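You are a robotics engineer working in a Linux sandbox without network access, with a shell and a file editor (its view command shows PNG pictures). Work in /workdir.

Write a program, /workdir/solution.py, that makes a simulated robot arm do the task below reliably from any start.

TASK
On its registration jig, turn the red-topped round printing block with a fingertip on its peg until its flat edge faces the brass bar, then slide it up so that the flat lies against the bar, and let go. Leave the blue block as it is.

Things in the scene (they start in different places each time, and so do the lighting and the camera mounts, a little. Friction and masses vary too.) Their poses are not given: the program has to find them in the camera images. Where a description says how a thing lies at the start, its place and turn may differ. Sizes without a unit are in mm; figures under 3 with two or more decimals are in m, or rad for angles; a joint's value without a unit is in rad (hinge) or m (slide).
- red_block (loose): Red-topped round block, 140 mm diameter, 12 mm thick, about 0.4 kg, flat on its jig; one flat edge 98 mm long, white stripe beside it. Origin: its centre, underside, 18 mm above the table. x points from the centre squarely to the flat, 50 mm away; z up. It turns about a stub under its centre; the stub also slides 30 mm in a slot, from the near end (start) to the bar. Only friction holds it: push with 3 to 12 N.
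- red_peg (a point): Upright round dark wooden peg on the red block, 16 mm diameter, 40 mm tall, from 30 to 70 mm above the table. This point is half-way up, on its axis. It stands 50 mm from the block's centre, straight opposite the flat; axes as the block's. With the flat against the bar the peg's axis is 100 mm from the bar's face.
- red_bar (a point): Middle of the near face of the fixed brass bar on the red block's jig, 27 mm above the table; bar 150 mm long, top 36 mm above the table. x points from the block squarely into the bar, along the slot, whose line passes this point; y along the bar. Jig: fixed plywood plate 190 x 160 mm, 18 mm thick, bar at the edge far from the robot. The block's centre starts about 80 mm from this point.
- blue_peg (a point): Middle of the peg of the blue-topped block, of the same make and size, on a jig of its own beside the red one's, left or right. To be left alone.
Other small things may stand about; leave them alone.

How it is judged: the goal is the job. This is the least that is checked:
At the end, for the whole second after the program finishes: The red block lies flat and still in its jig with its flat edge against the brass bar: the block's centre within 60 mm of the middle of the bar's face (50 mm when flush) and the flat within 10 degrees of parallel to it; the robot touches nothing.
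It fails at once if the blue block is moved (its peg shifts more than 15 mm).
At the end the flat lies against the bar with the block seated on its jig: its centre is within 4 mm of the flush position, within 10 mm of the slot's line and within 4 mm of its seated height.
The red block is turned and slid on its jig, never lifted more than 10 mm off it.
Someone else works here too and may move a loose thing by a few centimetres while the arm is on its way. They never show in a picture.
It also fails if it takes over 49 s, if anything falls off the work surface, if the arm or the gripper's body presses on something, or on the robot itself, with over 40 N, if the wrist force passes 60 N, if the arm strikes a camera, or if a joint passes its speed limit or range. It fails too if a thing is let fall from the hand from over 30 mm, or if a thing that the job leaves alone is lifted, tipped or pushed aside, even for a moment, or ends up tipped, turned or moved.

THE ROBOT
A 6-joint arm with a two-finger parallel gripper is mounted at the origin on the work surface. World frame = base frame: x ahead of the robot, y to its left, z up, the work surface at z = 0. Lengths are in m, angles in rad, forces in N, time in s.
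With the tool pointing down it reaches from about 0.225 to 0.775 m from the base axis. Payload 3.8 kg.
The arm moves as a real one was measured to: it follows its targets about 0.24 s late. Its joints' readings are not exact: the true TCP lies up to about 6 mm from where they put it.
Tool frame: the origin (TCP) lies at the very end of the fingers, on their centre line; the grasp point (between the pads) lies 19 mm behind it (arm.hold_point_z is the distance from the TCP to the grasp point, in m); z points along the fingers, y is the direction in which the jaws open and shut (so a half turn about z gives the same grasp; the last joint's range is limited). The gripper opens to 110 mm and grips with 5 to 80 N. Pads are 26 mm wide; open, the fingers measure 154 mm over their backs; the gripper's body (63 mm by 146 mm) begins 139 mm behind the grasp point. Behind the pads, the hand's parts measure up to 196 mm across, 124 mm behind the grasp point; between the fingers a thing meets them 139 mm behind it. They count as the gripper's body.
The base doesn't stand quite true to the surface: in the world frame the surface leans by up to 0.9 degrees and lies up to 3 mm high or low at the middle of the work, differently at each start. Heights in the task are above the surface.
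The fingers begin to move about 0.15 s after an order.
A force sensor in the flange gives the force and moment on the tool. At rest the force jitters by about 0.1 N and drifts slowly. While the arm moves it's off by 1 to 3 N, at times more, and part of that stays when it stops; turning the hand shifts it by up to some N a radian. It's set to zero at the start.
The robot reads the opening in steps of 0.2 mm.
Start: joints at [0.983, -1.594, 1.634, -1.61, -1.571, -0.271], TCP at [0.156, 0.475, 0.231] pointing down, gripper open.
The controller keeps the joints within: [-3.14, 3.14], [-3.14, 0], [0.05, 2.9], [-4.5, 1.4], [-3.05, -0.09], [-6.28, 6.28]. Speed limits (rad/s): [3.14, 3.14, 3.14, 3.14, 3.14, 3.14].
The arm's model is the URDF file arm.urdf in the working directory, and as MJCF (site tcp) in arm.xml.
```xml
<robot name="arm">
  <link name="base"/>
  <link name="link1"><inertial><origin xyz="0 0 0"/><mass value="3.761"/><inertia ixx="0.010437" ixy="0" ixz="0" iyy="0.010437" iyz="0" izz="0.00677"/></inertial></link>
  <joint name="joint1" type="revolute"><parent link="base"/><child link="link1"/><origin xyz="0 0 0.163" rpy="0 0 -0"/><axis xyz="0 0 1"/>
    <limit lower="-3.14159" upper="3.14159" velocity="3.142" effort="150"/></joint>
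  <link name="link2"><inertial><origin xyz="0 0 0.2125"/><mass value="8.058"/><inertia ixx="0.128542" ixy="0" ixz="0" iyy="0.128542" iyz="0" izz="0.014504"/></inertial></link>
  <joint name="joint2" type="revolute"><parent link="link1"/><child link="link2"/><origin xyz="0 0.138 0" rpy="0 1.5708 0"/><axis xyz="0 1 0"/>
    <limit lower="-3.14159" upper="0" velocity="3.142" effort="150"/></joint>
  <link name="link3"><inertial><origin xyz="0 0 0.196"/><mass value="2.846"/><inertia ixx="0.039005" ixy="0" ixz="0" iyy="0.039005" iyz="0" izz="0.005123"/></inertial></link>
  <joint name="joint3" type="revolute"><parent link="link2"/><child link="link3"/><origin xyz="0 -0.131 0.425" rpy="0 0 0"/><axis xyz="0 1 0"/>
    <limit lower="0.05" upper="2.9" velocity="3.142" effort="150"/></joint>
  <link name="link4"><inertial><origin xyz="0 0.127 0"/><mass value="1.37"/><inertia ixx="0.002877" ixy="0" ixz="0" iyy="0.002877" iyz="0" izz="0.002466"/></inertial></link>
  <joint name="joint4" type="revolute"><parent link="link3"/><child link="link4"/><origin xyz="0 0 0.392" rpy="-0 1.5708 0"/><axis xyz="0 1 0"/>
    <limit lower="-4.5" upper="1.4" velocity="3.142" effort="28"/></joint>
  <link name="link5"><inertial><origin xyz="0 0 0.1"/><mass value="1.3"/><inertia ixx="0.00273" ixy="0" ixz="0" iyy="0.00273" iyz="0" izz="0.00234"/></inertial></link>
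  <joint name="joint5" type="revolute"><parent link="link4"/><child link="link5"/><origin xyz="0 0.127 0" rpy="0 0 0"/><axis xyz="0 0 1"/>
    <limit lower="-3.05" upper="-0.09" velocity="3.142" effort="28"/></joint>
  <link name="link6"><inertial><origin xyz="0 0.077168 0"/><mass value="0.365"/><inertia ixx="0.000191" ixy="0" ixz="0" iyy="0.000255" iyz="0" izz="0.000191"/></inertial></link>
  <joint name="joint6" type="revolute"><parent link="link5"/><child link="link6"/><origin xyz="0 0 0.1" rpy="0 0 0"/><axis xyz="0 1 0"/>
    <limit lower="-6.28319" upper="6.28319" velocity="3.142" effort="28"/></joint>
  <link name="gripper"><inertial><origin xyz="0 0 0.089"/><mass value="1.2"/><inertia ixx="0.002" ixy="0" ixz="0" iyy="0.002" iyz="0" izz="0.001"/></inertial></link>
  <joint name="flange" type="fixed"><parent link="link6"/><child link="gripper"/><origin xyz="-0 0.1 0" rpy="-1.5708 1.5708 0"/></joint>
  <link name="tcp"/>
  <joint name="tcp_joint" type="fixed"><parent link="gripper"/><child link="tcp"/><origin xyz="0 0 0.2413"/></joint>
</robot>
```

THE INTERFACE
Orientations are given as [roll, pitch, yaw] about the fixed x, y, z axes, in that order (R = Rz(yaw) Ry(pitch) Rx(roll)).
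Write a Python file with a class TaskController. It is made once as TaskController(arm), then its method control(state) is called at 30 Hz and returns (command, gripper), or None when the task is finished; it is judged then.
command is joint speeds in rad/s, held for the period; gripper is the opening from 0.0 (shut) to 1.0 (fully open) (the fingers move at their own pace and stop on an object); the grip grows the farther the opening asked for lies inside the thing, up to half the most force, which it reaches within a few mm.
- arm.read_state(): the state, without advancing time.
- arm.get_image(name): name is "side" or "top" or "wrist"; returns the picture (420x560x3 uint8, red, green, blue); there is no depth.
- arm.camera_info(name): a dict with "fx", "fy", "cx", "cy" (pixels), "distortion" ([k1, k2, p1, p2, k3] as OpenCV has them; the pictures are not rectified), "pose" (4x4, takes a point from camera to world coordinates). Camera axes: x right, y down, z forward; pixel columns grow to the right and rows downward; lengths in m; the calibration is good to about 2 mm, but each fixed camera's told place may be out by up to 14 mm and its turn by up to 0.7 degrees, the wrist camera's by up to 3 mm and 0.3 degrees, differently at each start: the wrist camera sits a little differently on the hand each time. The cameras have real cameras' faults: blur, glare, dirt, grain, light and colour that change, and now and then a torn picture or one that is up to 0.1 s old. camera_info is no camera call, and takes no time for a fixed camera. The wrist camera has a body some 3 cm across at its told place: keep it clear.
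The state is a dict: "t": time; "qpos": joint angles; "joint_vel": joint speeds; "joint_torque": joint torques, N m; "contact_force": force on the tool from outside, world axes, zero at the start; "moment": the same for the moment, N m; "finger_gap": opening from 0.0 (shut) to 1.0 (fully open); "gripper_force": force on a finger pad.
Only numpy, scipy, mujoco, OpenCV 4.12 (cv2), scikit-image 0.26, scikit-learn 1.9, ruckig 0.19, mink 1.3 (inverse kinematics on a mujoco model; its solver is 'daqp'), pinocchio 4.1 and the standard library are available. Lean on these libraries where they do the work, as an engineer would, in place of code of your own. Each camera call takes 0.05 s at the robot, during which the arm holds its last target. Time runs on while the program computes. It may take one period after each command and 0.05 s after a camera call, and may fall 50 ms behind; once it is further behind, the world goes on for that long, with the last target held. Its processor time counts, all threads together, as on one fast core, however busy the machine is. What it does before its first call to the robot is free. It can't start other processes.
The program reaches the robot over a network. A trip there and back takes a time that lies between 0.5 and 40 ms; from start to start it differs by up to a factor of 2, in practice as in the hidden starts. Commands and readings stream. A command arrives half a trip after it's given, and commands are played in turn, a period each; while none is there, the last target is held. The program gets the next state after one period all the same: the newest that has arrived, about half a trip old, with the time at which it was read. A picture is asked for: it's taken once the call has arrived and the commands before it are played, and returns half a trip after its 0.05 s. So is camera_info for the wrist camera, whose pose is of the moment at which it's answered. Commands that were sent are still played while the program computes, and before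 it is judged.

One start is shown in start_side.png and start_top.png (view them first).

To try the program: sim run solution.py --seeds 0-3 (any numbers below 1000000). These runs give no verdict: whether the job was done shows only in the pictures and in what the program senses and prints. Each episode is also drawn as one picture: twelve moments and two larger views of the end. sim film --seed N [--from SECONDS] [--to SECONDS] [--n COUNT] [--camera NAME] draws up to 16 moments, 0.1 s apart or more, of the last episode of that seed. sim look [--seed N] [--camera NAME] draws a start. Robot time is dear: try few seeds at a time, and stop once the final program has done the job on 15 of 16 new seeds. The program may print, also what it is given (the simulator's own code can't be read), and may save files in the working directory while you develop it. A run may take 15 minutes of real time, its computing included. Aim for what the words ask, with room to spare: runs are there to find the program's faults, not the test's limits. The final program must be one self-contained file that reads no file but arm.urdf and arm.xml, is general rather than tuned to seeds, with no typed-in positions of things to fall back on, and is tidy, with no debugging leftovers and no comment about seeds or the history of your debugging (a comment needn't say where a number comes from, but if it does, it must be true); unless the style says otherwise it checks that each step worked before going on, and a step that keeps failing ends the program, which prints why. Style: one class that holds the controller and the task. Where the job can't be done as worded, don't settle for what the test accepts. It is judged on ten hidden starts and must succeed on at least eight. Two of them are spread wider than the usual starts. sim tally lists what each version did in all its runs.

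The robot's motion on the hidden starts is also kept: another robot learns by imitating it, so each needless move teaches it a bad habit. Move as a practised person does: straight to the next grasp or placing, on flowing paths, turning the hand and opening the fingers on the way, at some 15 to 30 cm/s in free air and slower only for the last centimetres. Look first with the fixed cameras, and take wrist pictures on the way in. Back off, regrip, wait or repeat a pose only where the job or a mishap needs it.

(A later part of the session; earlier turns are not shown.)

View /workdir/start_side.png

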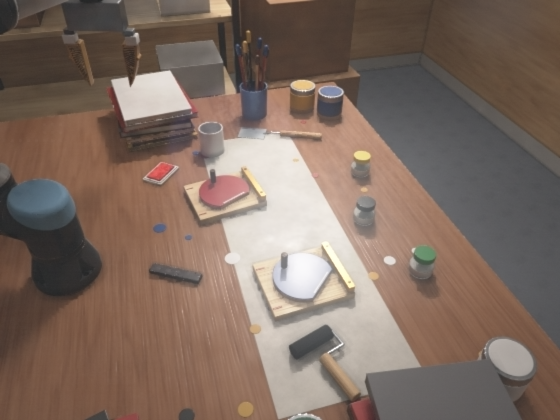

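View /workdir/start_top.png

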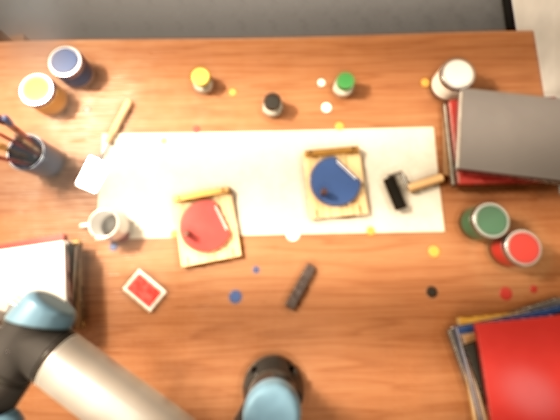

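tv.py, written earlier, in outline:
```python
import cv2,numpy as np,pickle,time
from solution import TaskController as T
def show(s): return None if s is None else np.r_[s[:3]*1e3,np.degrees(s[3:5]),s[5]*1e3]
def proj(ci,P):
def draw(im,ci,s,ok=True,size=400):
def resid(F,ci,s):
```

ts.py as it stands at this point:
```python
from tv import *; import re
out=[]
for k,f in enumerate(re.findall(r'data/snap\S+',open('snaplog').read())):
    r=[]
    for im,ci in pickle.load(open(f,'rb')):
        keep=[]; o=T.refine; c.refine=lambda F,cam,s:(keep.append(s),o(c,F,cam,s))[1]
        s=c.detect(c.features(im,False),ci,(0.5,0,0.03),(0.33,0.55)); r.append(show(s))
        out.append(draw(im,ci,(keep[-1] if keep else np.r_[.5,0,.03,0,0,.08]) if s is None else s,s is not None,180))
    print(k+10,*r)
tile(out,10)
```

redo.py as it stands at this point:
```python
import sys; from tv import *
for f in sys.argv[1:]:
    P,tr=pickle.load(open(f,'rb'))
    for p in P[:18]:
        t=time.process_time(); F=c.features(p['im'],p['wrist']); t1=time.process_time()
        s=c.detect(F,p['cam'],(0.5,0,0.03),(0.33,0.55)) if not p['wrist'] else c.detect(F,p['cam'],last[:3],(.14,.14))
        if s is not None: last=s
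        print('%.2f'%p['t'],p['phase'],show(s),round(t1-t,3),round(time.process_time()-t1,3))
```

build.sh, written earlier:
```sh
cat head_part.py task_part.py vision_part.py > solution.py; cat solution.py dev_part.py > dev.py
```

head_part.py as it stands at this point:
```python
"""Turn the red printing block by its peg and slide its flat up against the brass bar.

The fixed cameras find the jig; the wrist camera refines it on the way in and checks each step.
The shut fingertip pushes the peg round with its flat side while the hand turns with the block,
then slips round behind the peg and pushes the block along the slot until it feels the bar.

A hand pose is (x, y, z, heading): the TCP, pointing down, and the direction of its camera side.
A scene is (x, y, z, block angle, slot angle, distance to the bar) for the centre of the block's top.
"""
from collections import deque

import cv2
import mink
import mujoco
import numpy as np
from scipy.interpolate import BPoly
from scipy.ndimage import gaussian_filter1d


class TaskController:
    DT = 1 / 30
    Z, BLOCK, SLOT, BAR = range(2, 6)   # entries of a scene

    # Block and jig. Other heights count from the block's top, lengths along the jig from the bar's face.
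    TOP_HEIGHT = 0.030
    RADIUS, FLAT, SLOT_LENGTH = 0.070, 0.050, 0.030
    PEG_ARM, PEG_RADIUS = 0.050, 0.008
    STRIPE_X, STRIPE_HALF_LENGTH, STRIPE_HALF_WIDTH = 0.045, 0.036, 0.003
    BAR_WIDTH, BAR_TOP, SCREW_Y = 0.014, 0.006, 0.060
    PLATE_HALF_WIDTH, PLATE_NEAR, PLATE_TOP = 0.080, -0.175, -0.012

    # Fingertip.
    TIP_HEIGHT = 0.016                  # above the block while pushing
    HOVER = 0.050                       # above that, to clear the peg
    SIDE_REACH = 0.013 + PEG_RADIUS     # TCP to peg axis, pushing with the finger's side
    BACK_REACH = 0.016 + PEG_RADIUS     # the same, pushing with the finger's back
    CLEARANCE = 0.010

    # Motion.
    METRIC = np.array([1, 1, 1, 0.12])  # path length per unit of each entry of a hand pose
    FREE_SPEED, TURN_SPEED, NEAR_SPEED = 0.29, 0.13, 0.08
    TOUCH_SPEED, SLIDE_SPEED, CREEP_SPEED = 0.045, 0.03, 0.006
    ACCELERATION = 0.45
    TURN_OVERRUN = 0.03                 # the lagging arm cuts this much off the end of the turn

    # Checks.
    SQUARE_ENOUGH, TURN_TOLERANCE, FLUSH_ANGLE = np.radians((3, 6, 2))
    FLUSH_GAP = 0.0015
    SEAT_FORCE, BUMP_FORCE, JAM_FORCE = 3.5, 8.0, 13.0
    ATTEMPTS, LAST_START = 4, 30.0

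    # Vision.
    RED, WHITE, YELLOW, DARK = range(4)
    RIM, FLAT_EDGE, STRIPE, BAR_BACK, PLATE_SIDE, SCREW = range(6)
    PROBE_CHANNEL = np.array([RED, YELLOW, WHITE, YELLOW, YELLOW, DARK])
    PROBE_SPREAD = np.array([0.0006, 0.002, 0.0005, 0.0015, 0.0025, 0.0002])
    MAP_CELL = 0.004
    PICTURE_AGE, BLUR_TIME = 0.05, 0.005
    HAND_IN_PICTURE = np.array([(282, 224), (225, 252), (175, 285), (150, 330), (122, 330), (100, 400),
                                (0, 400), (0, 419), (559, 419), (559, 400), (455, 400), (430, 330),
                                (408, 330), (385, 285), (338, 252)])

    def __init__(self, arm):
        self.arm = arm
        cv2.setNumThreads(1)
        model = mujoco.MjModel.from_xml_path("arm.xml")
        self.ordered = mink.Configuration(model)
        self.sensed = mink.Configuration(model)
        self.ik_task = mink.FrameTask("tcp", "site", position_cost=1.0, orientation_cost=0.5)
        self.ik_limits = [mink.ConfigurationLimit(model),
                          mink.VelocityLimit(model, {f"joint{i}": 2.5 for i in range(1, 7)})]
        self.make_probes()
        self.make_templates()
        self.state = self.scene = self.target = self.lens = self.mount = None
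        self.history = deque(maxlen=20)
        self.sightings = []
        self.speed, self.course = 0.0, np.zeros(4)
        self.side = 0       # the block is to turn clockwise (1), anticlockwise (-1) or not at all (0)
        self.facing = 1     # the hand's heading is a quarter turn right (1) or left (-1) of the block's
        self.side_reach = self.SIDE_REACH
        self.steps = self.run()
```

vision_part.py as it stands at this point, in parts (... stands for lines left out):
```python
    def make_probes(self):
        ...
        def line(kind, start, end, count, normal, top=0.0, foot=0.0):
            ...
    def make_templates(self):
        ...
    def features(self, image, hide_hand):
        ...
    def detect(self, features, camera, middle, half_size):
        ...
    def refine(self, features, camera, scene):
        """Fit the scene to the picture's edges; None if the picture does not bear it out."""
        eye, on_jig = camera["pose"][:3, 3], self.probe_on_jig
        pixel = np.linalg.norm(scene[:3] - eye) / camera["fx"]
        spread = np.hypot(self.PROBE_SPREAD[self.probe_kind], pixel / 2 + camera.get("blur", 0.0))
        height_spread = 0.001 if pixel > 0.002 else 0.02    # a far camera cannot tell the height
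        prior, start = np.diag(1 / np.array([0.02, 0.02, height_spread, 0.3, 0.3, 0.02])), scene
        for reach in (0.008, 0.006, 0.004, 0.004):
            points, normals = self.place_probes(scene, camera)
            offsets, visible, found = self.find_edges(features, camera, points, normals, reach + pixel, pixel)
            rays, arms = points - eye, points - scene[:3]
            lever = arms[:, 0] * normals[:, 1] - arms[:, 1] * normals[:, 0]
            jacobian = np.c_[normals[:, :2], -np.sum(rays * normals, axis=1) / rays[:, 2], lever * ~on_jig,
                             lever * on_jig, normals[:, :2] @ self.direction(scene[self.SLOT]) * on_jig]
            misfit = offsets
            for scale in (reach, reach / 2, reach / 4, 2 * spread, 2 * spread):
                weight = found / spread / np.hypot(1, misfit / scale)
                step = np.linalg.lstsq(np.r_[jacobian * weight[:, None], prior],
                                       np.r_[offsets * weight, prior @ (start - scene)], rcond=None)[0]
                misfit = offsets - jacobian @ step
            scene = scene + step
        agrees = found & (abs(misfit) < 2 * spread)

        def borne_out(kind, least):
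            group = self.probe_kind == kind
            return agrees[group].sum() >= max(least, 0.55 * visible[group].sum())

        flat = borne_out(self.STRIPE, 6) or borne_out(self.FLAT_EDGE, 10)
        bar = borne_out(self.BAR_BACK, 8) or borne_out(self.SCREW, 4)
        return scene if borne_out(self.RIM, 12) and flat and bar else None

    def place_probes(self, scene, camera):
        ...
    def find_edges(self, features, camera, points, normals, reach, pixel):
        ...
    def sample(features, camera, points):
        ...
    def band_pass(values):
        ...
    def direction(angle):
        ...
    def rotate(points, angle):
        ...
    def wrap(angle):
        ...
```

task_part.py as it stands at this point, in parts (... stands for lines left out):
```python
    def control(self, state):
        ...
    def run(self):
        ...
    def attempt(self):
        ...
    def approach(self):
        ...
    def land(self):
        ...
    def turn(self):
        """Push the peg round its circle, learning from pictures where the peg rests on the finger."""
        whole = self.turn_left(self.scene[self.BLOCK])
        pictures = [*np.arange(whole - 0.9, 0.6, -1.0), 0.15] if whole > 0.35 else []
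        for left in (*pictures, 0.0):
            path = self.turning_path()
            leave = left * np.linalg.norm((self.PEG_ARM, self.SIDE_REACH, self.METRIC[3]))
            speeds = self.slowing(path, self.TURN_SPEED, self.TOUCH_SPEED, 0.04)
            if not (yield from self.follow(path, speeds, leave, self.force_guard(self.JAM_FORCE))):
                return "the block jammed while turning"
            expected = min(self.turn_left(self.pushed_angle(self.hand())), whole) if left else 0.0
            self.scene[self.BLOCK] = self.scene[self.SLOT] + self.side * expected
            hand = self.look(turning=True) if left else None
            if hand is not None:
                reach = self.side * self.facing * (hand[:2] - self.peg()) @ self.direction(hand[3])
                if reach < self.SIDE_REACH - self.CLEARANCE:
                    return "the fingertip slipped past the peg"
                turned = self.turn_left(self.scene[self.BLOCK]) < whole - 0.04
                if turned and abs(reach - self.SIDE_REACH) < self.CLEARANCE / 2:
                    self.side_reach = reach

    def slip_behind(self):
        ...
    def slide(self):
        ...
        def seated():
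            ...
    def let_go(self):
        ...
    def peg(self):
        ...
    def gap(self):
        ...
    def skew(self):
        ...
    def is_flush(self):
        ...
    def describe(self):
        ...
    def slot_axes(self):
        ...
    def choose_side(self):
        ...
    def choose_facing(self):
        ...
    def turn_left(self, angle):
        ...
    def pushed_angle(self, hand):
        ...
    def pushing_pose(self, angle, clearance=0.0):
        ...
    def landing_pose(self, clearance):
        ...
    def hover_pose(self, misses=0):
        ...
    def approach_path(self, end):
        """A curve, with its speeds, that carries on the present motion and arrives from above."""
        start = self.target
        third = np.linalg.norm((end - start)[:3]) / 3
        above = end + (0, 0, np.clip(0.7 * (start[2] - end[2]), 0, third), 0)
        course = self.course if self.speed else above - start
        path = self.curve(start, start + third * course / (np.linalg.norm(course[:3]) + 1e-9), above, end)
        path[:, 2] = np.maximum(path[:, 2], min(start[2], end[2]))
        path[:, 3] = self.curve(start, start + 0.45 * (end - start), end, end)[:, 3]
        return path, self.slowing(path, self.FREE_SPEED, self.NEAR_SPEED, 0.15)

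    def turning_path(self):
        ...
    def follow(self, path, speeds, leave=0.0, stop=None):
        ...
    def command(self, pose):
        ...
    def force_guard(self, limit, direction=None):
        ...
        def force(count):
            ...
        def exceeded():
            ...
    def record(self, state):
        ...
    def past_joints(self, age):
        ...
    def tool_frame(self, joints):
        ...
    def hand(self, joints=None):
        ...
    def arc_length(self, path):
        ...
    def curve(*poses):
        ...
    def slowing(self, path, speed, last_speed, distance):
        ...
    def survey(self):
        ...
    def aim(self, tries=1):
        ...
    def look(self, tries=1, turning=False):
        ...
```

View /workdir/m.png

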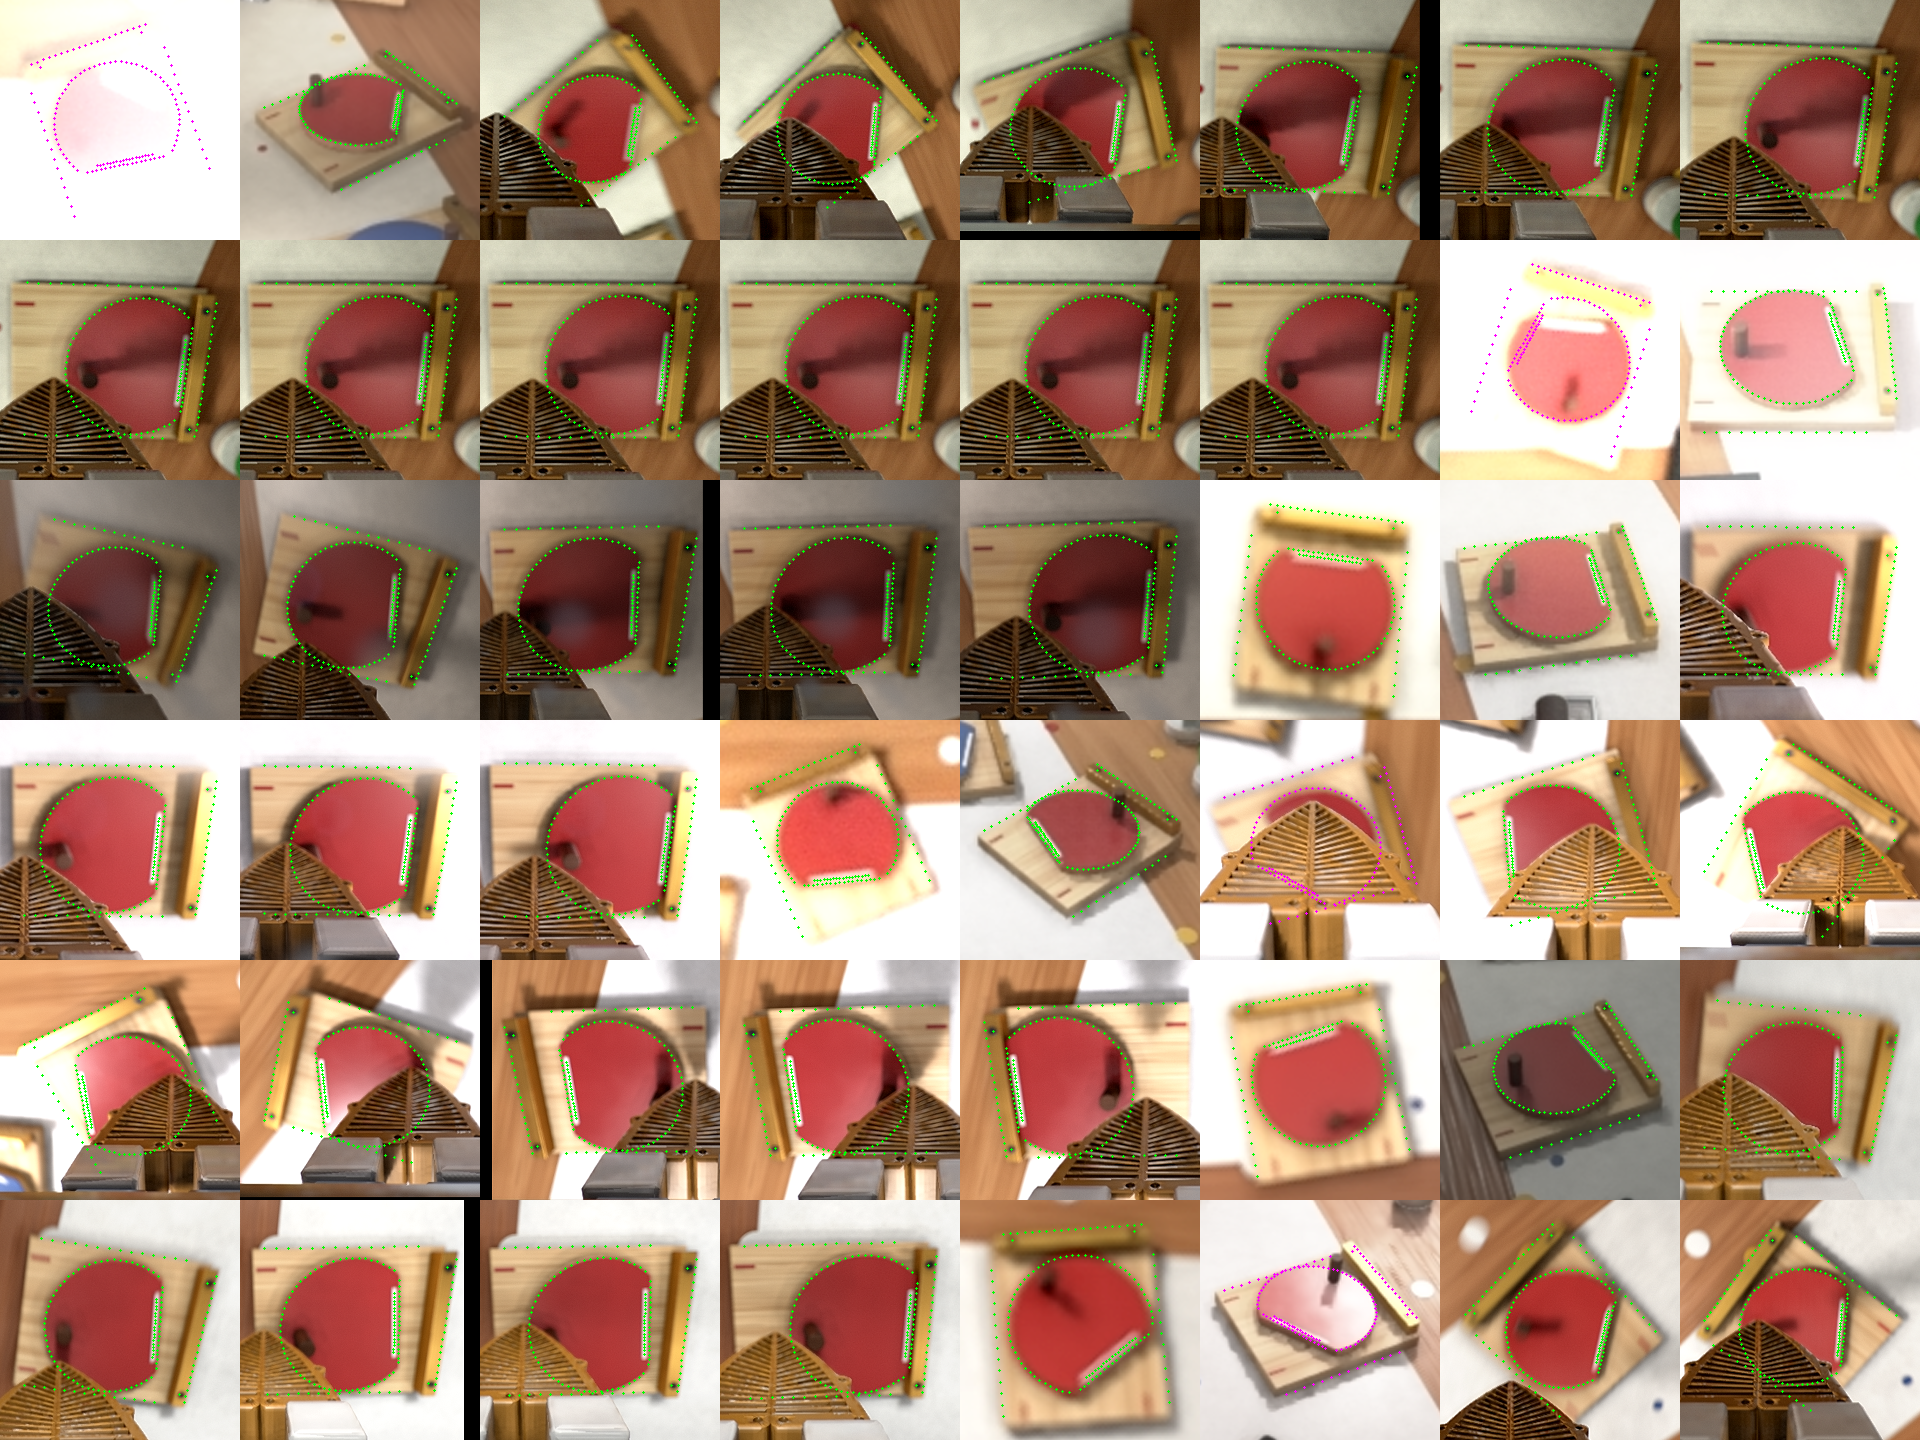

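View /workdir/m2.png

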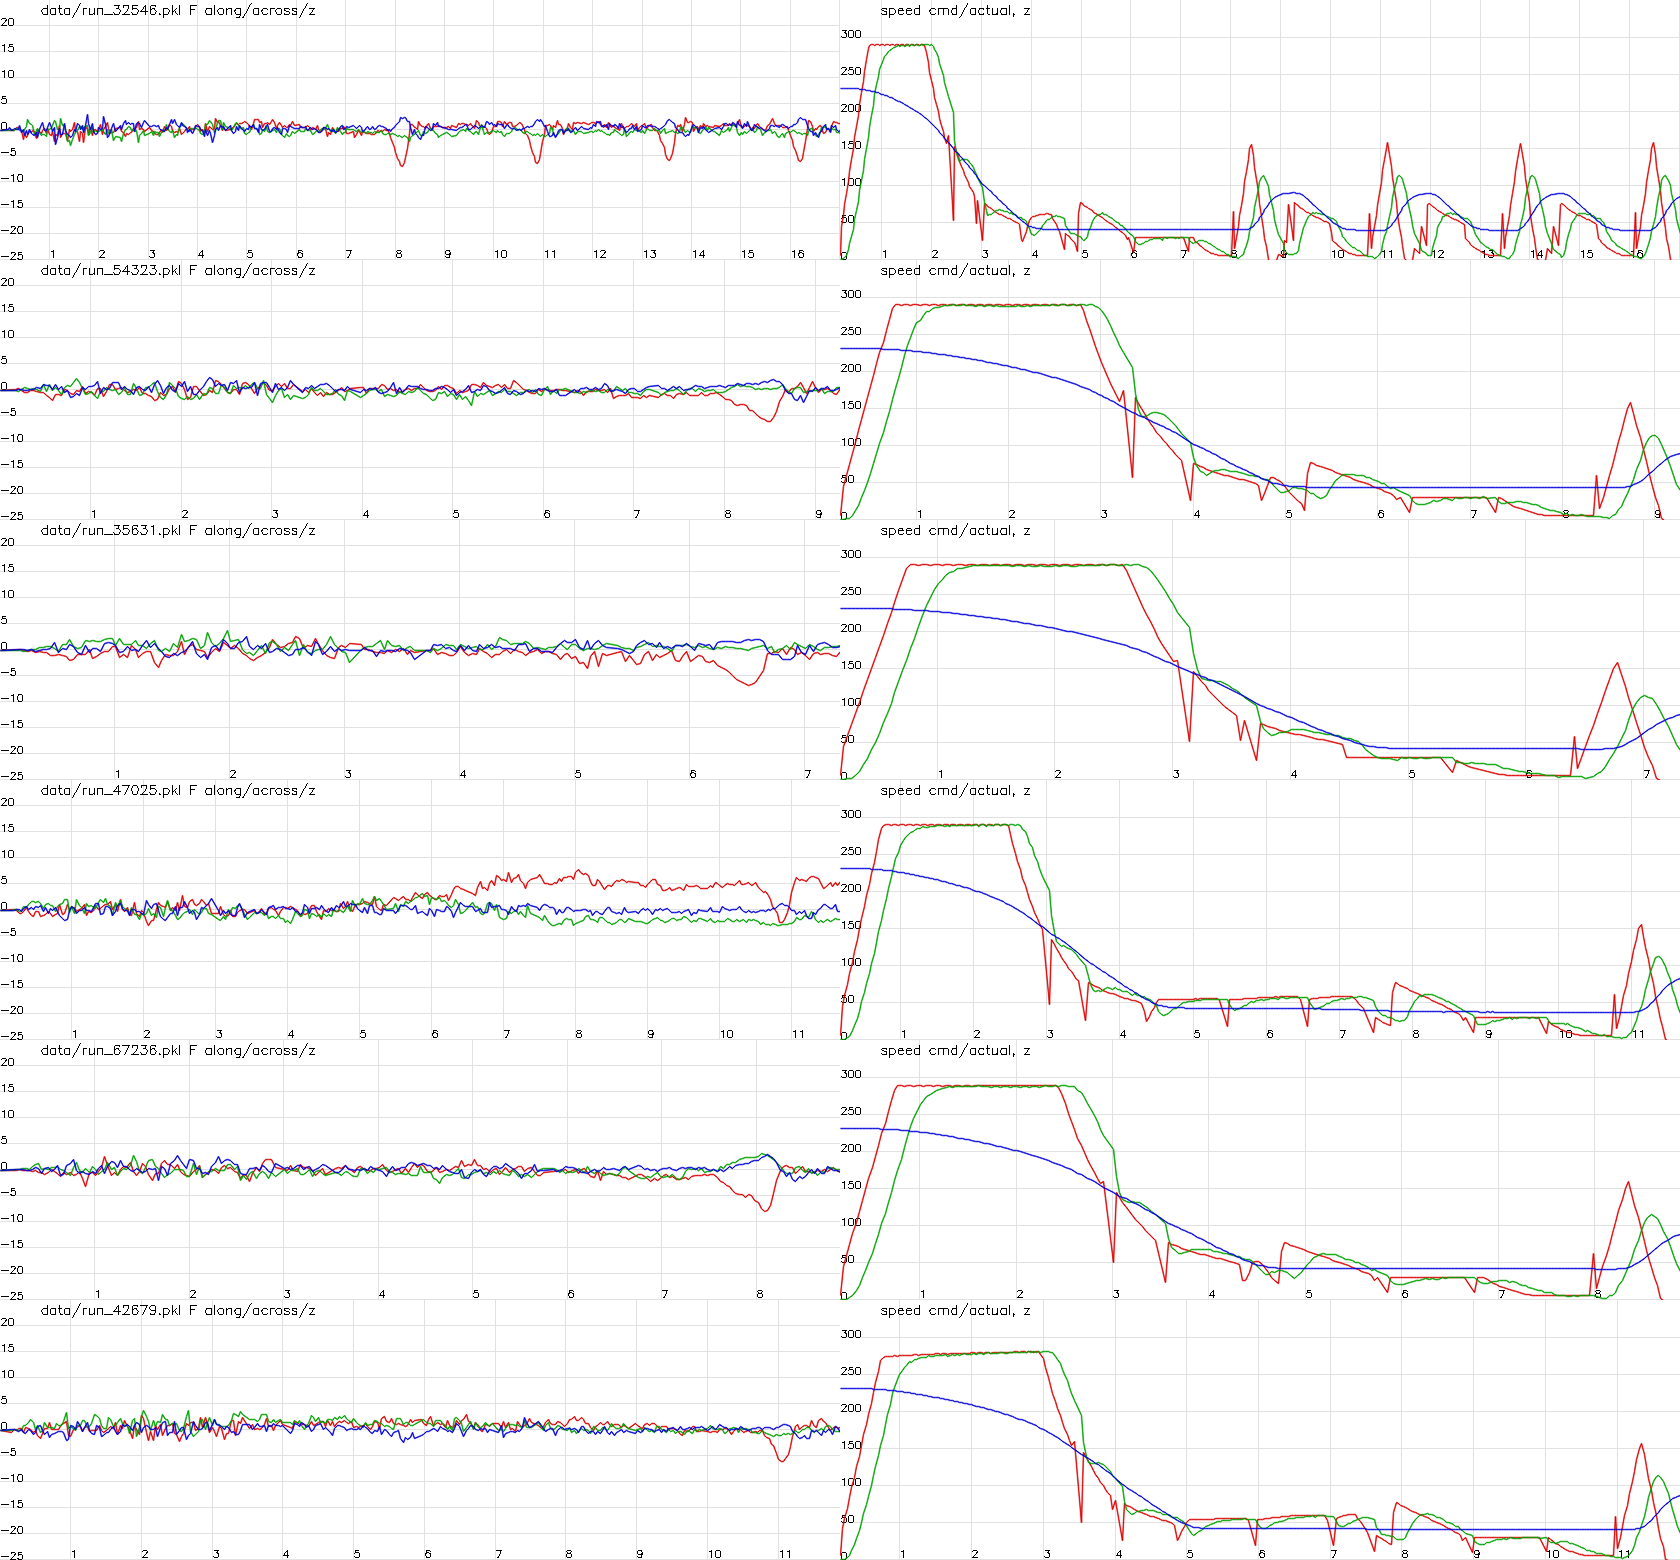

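```bash
cd /workdir; cat > endv.py <<'E'
from tv import *; import glob,sys
L=[]
for f in sys.argv[1:]:
    P,tr=pickle.load(open(f,'rb')); p=P[-1]; s=p['fits'][-1][1]
    x,y=np.meshgrid(np.arange(0.03,0.078,.00025),np.arange(-.085,.085,.00025)); W=np.dstack([s[:2]+c.rotate(np.dstack([x,y]),s[4]),0*x+s[2]])
    im=cv2.remap(p['im'],proj(p['cam'],W).reshape(*x.shape,2).astype(np.float32),None,cv2.INTER_CUBIC); im=np.clip(im*(255/np.percentile(im,99)),0,255).astype(np.uint8)
    im[::12,80]=(0,255,0); im[100,::6]=im[580,::6]=(0,255,255); cv2.putText(im,f[-9:-4]+' %.1f'%(s[5]*1e3),(0,14),0,.5,(0,0,255)); L.append(im)
tile(L,10)
E
python3 endv.py data/run_*
cat solution.py > touch.py; cat >> touch.py <<'E'

_B=TaskController
class TaskController(_B):
    def run(s):
        yield from super().run()
        z=s.scene[2]; a=np.r_[s.scene[:2],s.target[2:]]; b=a.copy(); b[2]=z+.016; e=b.copy(); e[2]=z-.006
        yield from s.follow(s.curve(s.target,a),.08); yield from s.follow(s.curve(a,b),.05)
        for _ in range(15): yield s.command(b)
        yield from s.follow(s.curve(b,e),.004,stop=s.force_guard(2.5,np.array([0,0,1.])))
        print('est',np.round(np.array(s.sightings)[:,2]*1e3,1),'touch',s.hand()[2]); yield from s.follow(s.curve(s.target,b),.05)
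E
for s in 37 18 2; do sim run touch.py --seeds $s | grep -v 'drawn\|^1 run'; done
```

View /workdir/m.png

```text
seed 37: ran (18.22 s)
  peaks (forces smoothed over 0.04 s; joint_speed as a share of its limit): {'wrist_N': 7.33, 'joint_speed': 0.31}
  printed:
    Done: the flat 0.2 mm from the bar and 0.1 degrees askew.
    est [29.1 24.6 21.7 16.4 19.4 20.9 20.4 21.2] touch 0.025203363810960805
seed 18: ran (16.59 s)
  peaks (forces smoothed over 0.04 s; joint_speed as a share of its limit): {'wrist_N': 7.31, 'joint_speed': 0.34}
  printed:
    Done: the flat 0.2 mm from the bar and 0.2 degrees askew.
    est [30.8 21.8 28.  28.3 28.5 28.4] touch 0.028214399500033627
seed 2: ran (16.37 s)
  peaks (forces smoothed over 0.04 s; joint_speed as a share of its limit): {'wrist_N': 9.03, 'joint_speed': 0.37}
  printed:
    Done: the flat -0.6 mm from the bar and 0.3 degrees askew.
    est [29.7 25.6 23.6 23.7 23.8 23.6 24.1] touch 0.025334594707373426
```

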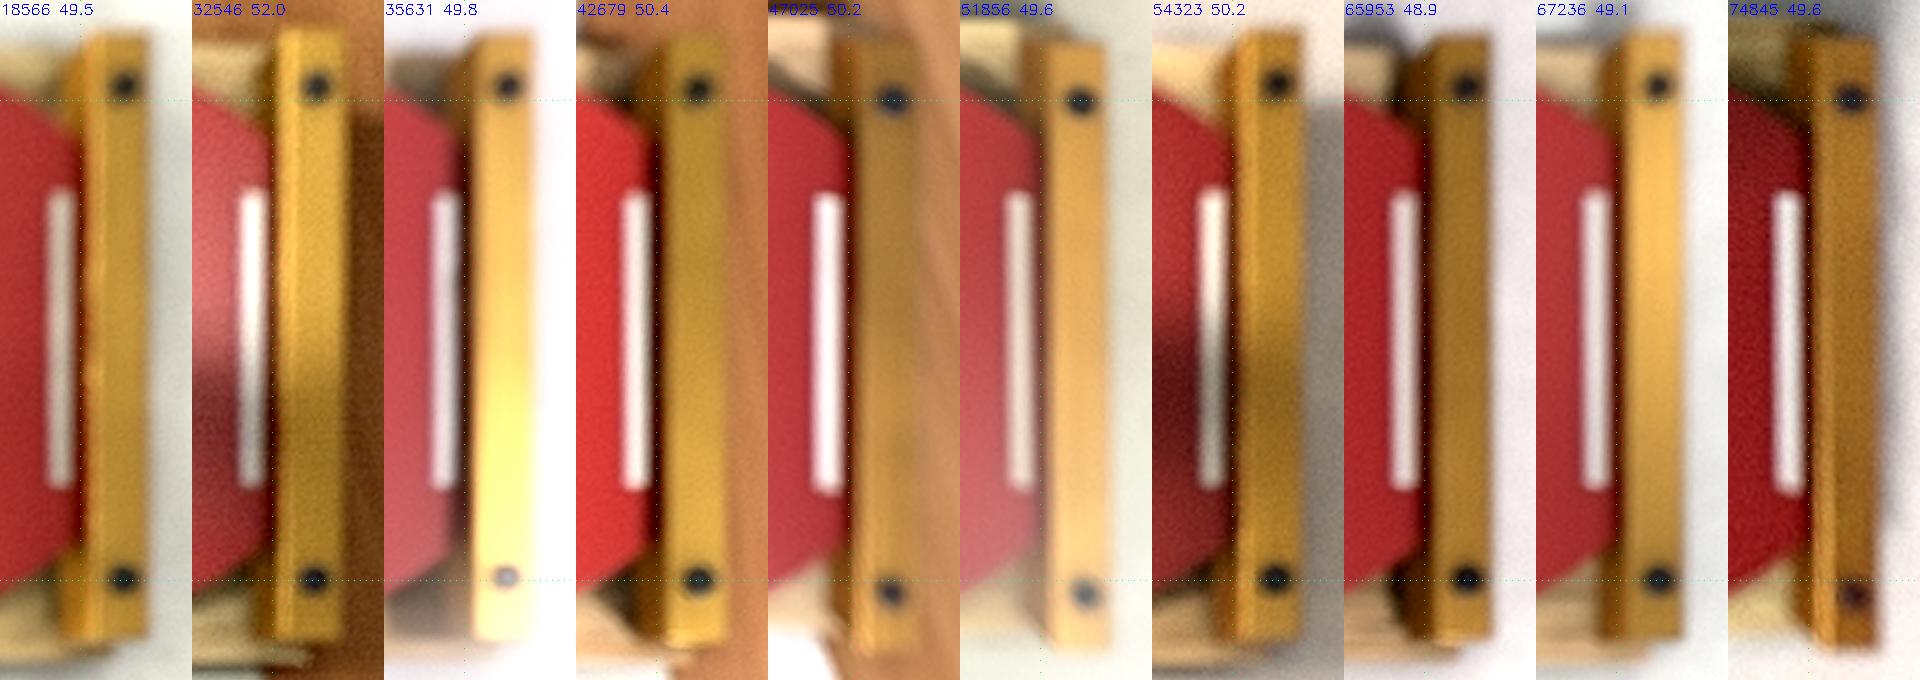

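```bash
cd /workdir; python3 - <<'E'
def rep(f,*pairs):
    s=open(f).read()
    for a,b in pairs:
        assert s.count(a)==1,a; s=s.replace(a,b)
    open(f,'w').write(s)
rep('head_part.py',("    PROBE_SPREAD = np.array([0.0006, 0.002, 0.0005, 0.0015, 0.0025, 0.0002])\n",
"""    PROBE_SPREAD = np.array([0.6, 1.5, 0.5, 1.5, 2.5, 0.2]) / 1000  # error of a single probe
    PROBE_BIAS = np.array([0.2, 1.5, 0.1, 1.5, 1.5, 0.1]) / 1000    # error that light and shade give to a whole kind
"""),("FLUSH_GAP = 0.0015","FLUSH_GAP = 0.002"),("(3, 6, 2)","(3, 7, 2)"))
rep('vision_part.py',("""        prior, start = np.diag(1 / np.array([0.02, 0.02, height_spread, 0.3, 0.3, 0.02])), scene
""","""        prior, start = np.diag(1 / np.r_[0.02, 0.02, height_spread, 0.3, 0.3, 0.02, self.PROBE_BIAS]), scene
        biases = np.eye(len(self.PROBE_BIAS))[self.probe_kind]
"""),("* on_jig]\n","* on_jig, biases]\n"),("prior @ (start","prior[:, :6] @ (start"),("scene = scene + step","scene = scene + step[:6]"))
rep('task_part.py',("""        pictures = [*np.arange(whole - 0.9, 0.6, -1.0), 0.15] if whole > 0.35 else []
""","""        # A short turn goes slowly and takes its picture late, so that the lagging finger is on the peg by then.
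        speed = self.TURN_SPEED * np.clip(whole / 0.7, 0.28, 1.0)
        pictures = [*np.arange(whole - 0.9, 0.6, -1.0), 0.15 if whole > 0.35 else self.TURN_OVERRUN]
"""),("self.slowing(path, self.TURN_SPEED, self.TOUCH_SPEED, 0.04)","self.slowing(path, speed, min(speed, self.TOUCH_SPEED), 0.04)"),
("if turned and abs(","if (turned or reach < self.side_reach) and abs("),
("+ 1e-9), above, end)","+ 1e-9), above, above, end)"))
E
sh build.sh; python3 ts.py | grep None; cat > redo.py <<'E'
import sys; from tv import *
np.set_printoptions(precision=1)
for f in sys.argv[1:]:
    P,tr=pickle.load(open(f,'rb')); R=[]
    for p in P[2:12]:
        s=c.refine(c.features(p['im'],p['wrist']),p['cam'],p['fits'][-1][0]); R.append(show(s) if s is not None else np.full(6,np.nan))
    R=np.array(R); print(f,'bar',R[:,5],'z',R[:,2],'slot',R[:,4],'skew',(R[-1,3]-R[-1,4]).round(2))
E
python3 redo.py data/run_*
# fault injection: the block is "moved" after the survey / wrist pictures are lost for a while
cat dev.py > inj1.py; cat >> inj1.py <<'E'
    def survey(s):
        r=super().survey(); s.scene[3]+=0.7; s.scene[:2]+=(0.02,-0.025); return r
E
cat dev.py > inj2.py; cat >> inj2.py <<'E'
    def features(s, im, hide_hand):
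        if 2<=len(s.pics)<7: im=im*0+255
        s.pics.append(dict(im=im, wrist=hide_hand, fits=[])); return _Base.features(s, im, hide_hand)
E
(for s in 11 40; do sim run dev.py --seeds $s; done; sim run inj1.py --seeds 23; sim run inj2.py --seeds 31) | grep -v 'drawn\|^1 run' | tee log; python3 an.py $(grep -o 'data/run.*pkl' log)
```

View /workdir/m2.png

```text
11 None [620.52 123.82  30.46 -26.45  17.97  82.22]
18 None [ 469.71 -255.9    30.19   -6.46  -18.64   80.53]
49 [ 594.44 -188.66   29.48 -137.17    6.99   80.74] None
data/run_18566.pkl bar [79.6 78.6 81.1 81.9 83.8 82.7 67.5 51.1] z [23.6 25.8 26.1 26.1 23.1 26.3 25.9 25.8] slot [5.5 5.6 5.1 5.8 6.5 5.7 5.7 5.6] skew 0.04
data/run_32546.pkl bar [84.5 80.4 82.2 82.7 68.5 50.9 50.8 50.9 50.8 50.8] z [17.1 23.1 24.9 24.  23.6 23.8 23.8 23.6 23.7 23.6] slot [15.3 16.  16.5 16.4 16.5 16.4 16.4 16.4 16.5 16.5] skew -0.27
data/run_35631.pkl bar [79.7 79.3 66.4 50.7] z [22.7 25.8 26.7 26.7] slot [-9.7 -9.2 -9.2 -9.3] skew 0.14
data/run_42679.pkl bar [82.2 79.9 81.8 82.6 82.6 82.7 67.8 50.8] z [18.2 24.7 24.4 23.8 25.  25.3 25.4 25.9] slot [6.4 7.  6.8 7.1 7.5 6.9 7.  7. ] skew 0.04
data/run_47025.pkl bar [ nan 80.3 81.9 84.  83.  83.1 66.1 50.9] z [ nan 23.  21.5 16.9 19.3 20.8 20.4 21.4] slot [ nan 20.9 20.6 19.5 20.8 21.1 21.2 20.8] skew 0.26
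data/run_51856.pkl bar [79.5 78.8 78.7 79.8 81.3 69.  50.7] z [18.7 24.9 25.6 26.2 26.5 25.7 25.8] slot [-13.7 -13.9 -13.9 -14.2 -14.3 -14.2 -13.9] skew -0.31
data/run_54323.pkl bar [81.8 80.7 81.6 68.5 50.8] z [20.3 27.7 28.6 28.8 28.6] slot [-20.  -20.2 -20.5 -20.4 -20.3] skew 0.01
data/run_65953.pkl bar [80.4 79.5 81.8  nan 83.3 84.5 71.6 51.1] z [23.5 22.5 24.4  nan 26.3 26.7 26.5 27.1] slot [-19.3 -19.1 -18.5   nan -18.6 -19.2 -19.1 -19.1] skew -0.02
data/run_67236.pkl bar [80.  80.2 81.3 71.3 50.8] z [24.6 25.1 26.6 26.4 26.3] slot [6.4 6.1 5.8 5.9 6.1] skew -0.06
data/run_74845.pkl bar [ nan 79.7 82.3 82.1 82.5 84.2 68.7 50.9] z [ nan 29.2 26.9 27.3 27.8 26.6 25.9 25.8] slot [ nan 11.2 11.  11.2 10.7 10.9 11.3 11.1] skew -0.19
seed 11: ran (10.28 s)
  peaks (forces smoothed over 0.04 s; joint_speed as a share of its limit): {'wrist_N': 6.52, 'joint_speed': 0.32}
  printed:
    Done: the flat 0.9 mm from the bar and -0.2 degrees askew.
    data/run_32546.pkl
seed 40: ran (10.56 s)
  peaks (forces smoothed over 0.04 s; joint_speed as a share of its limit): {'wrist_N': 7.9, 'joint_speed': 0.35}
  printed:
    Done: the flat 0.9 mm from the bar and 0.2 degrees askew.
    data/run_67236.pkl
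seed 23: ran (11.38 s)
  peaks (forces smoothed over 0.04 s; joint_speed as a share of its limit): {'wrist_N': 7.77, 'joint_speed': 0.37}
  printed:
    Done: the flat 0.8 mm from the bar and -0.4 degrees askew.
    data/run_76164.pkl
seed 31: ran (12.22 s)
  peaks (forces smoothed over 0.04 s; joint_speed as a share of its limit): {'wrist_N': 8.86, 'joint_speed': 0.31}
  printed:
    Done: the flat 1.0 mm from the bar and 0.1 degrees askew.
    data/run_21842.pkl
data/run_32546.pkl
 0.00  start 1 None 
 0.00  start 1 [620.39 123.81  30.44 -26.44  18.    82.49] 
 2.47  reach 1 [622.73 104.71  11.09 -28.13  14.88  85.11] peg in tool [ 53.53 -49.56 160.85] skew -43.01
 3.07  reach 1 [621.21 108.81  22.57 -27.79  16.03  80.42] peg in tool [31.84  0.51 86.51] skew -43.81
 4.66   turn 1 [619.34 107.92  24.6   -4.29  16.36  82.29] peg in tool [22.95  2.51 14.09] skew -20.64
 6.03   turn 1 [620.76 107.32  24.18  15.48  16.48  82.59] peg in tool [  7.4  -35.32  15.42] skew -0.99
 7.08  slide 1 [634.26 111.84  23.59  15.79  16.55  68.46] peg in tool [  1.01 -22.98  15.93] skew -0.76
 8.98  letgo 1 [651.53 116.66  23.76  16.26  16.46  50.87] peg in tool [  1.36 -32.29  62.44] skew -0.21
data/run_67236.pkl
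 0.00  start 1 [ 442.14 -136.8    28.48   15.14    6.89   79.4 ] 
 0.00  start 1 [ 474.62 -110.32   31.25   14.72    5.8    81.68] 
 3.04  reach 1 [ 460.63 -133.79   22.67   14.42    6.39   80.43] peg in tool [ 23.33  -5.68 146.21] skew 8.03
 3.62  reach 1 [ 459.73 -131.55   25.18   14.51    6.09   80.17] peg in tool [-29.92   0.69  86.74] skew 8.42
 5.12   turn 1 [ 459.5  -130.39   26.43   14.52    5.95   80.73] peg in tool [-19.9   -0.1   14.87] skew 8.57
 6.35   turn 1 [ 459.39 -130.15   26.76    7.57    5.81   80.68] peg in tool [ -3.67 -34.27  15.09] skew 1.76
 7.32  slide 1 [ 470.35 -128.69   26.47    7.2     5.87   69.44] peg in tool [  2.83 -21.84  15.29] skew 1.33
 9.25  letgo 1 [ 488.48 -127.23   26.45    6.07    5.91   50.87] peg in tool [  2.65 -30.5   61.94] skew 0.16
data/run_76164.pkl
 0.00  start 1 [594.33 -99.99  30.67   8.4   19.75  82.92] 
 0.00  start 1 [580.97 -92.37  29.47  11.83  19.55  80.07] 
 3.48  reach 1 [594.54 -87.18   7.1   11.11  19.11  86.67] peg in tool [ 47.82  27.64 159.85] skew -8.00
 4.61  reach 1 [595.94 -92.27  31.4   10.38  18.11  81.37] peg in tool [-29.1   -3.38  73.57] skew -7.73
 5.94   turn 1 [595.69 -92.77  32.43  11.15  18.05  80.71] peg in tool [-20.41  -0.31  14.36] skew -6.90
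 7.14   turn 1 [596.25 -93.54  32.34  17.82  18.32  80.62] peg in tool [-5.4  34.57 14.71] skew -0.50
 8.14  slide 1 [607.93 -89.28  32.54  18.12  18.21  68.26] peg in tool [ 1.44 22.42 14.45] skew -0.09
10.07  letgo 1 [624.34 -84.14  33.31  17.82  18.21  50.82] peg in tool [ 1.35 31.12 60.5 ] skew -0.39
data/run_21842.pkl
 0.00  start 1 [559.79 284.63  29.65 -88.97  -8.13  82.31] 
 0.00  start 1 [527.68 275.52  28.98 -88.01  -7.08  81.11] 
no detect
no detect
no detect
no detect
no detect
 3.62  reach 1 [546.79 275.79  28.41 -90.5   -9.09  80.61] peg in tool [ 26.79 -30.92  94.25] skew -81.41
 4.33  reach 1 [547.01 276.42  30.34 -90.49  -9.03  80.76] peg in tool [30.27 -7.62 82.63] skew -81.46
 6.59   turn 1 [546.28 277.25  29.52 -31.64  -9.33  82.67] peg in tool [18.48  1.72 16.24] skew -22.31
 7.98   turn 1 [546.45 278.25  30.22  -8.93  -9.33  83.05] peg in tool [  2.23 -34.36  15.42] skew 0.41
 9.05  slide 1 [563.44 275.52  30.2   -8.59  -9.34  65.62] peg in tool [ -3.75 -24.92  15.35] skew 0.75
10.92  letgo 1 [578.06 273.4   30.43  -9.38  -9.49  50.97] peg in tool [ -3.86 -33.78  61.57] skew 0.12
```

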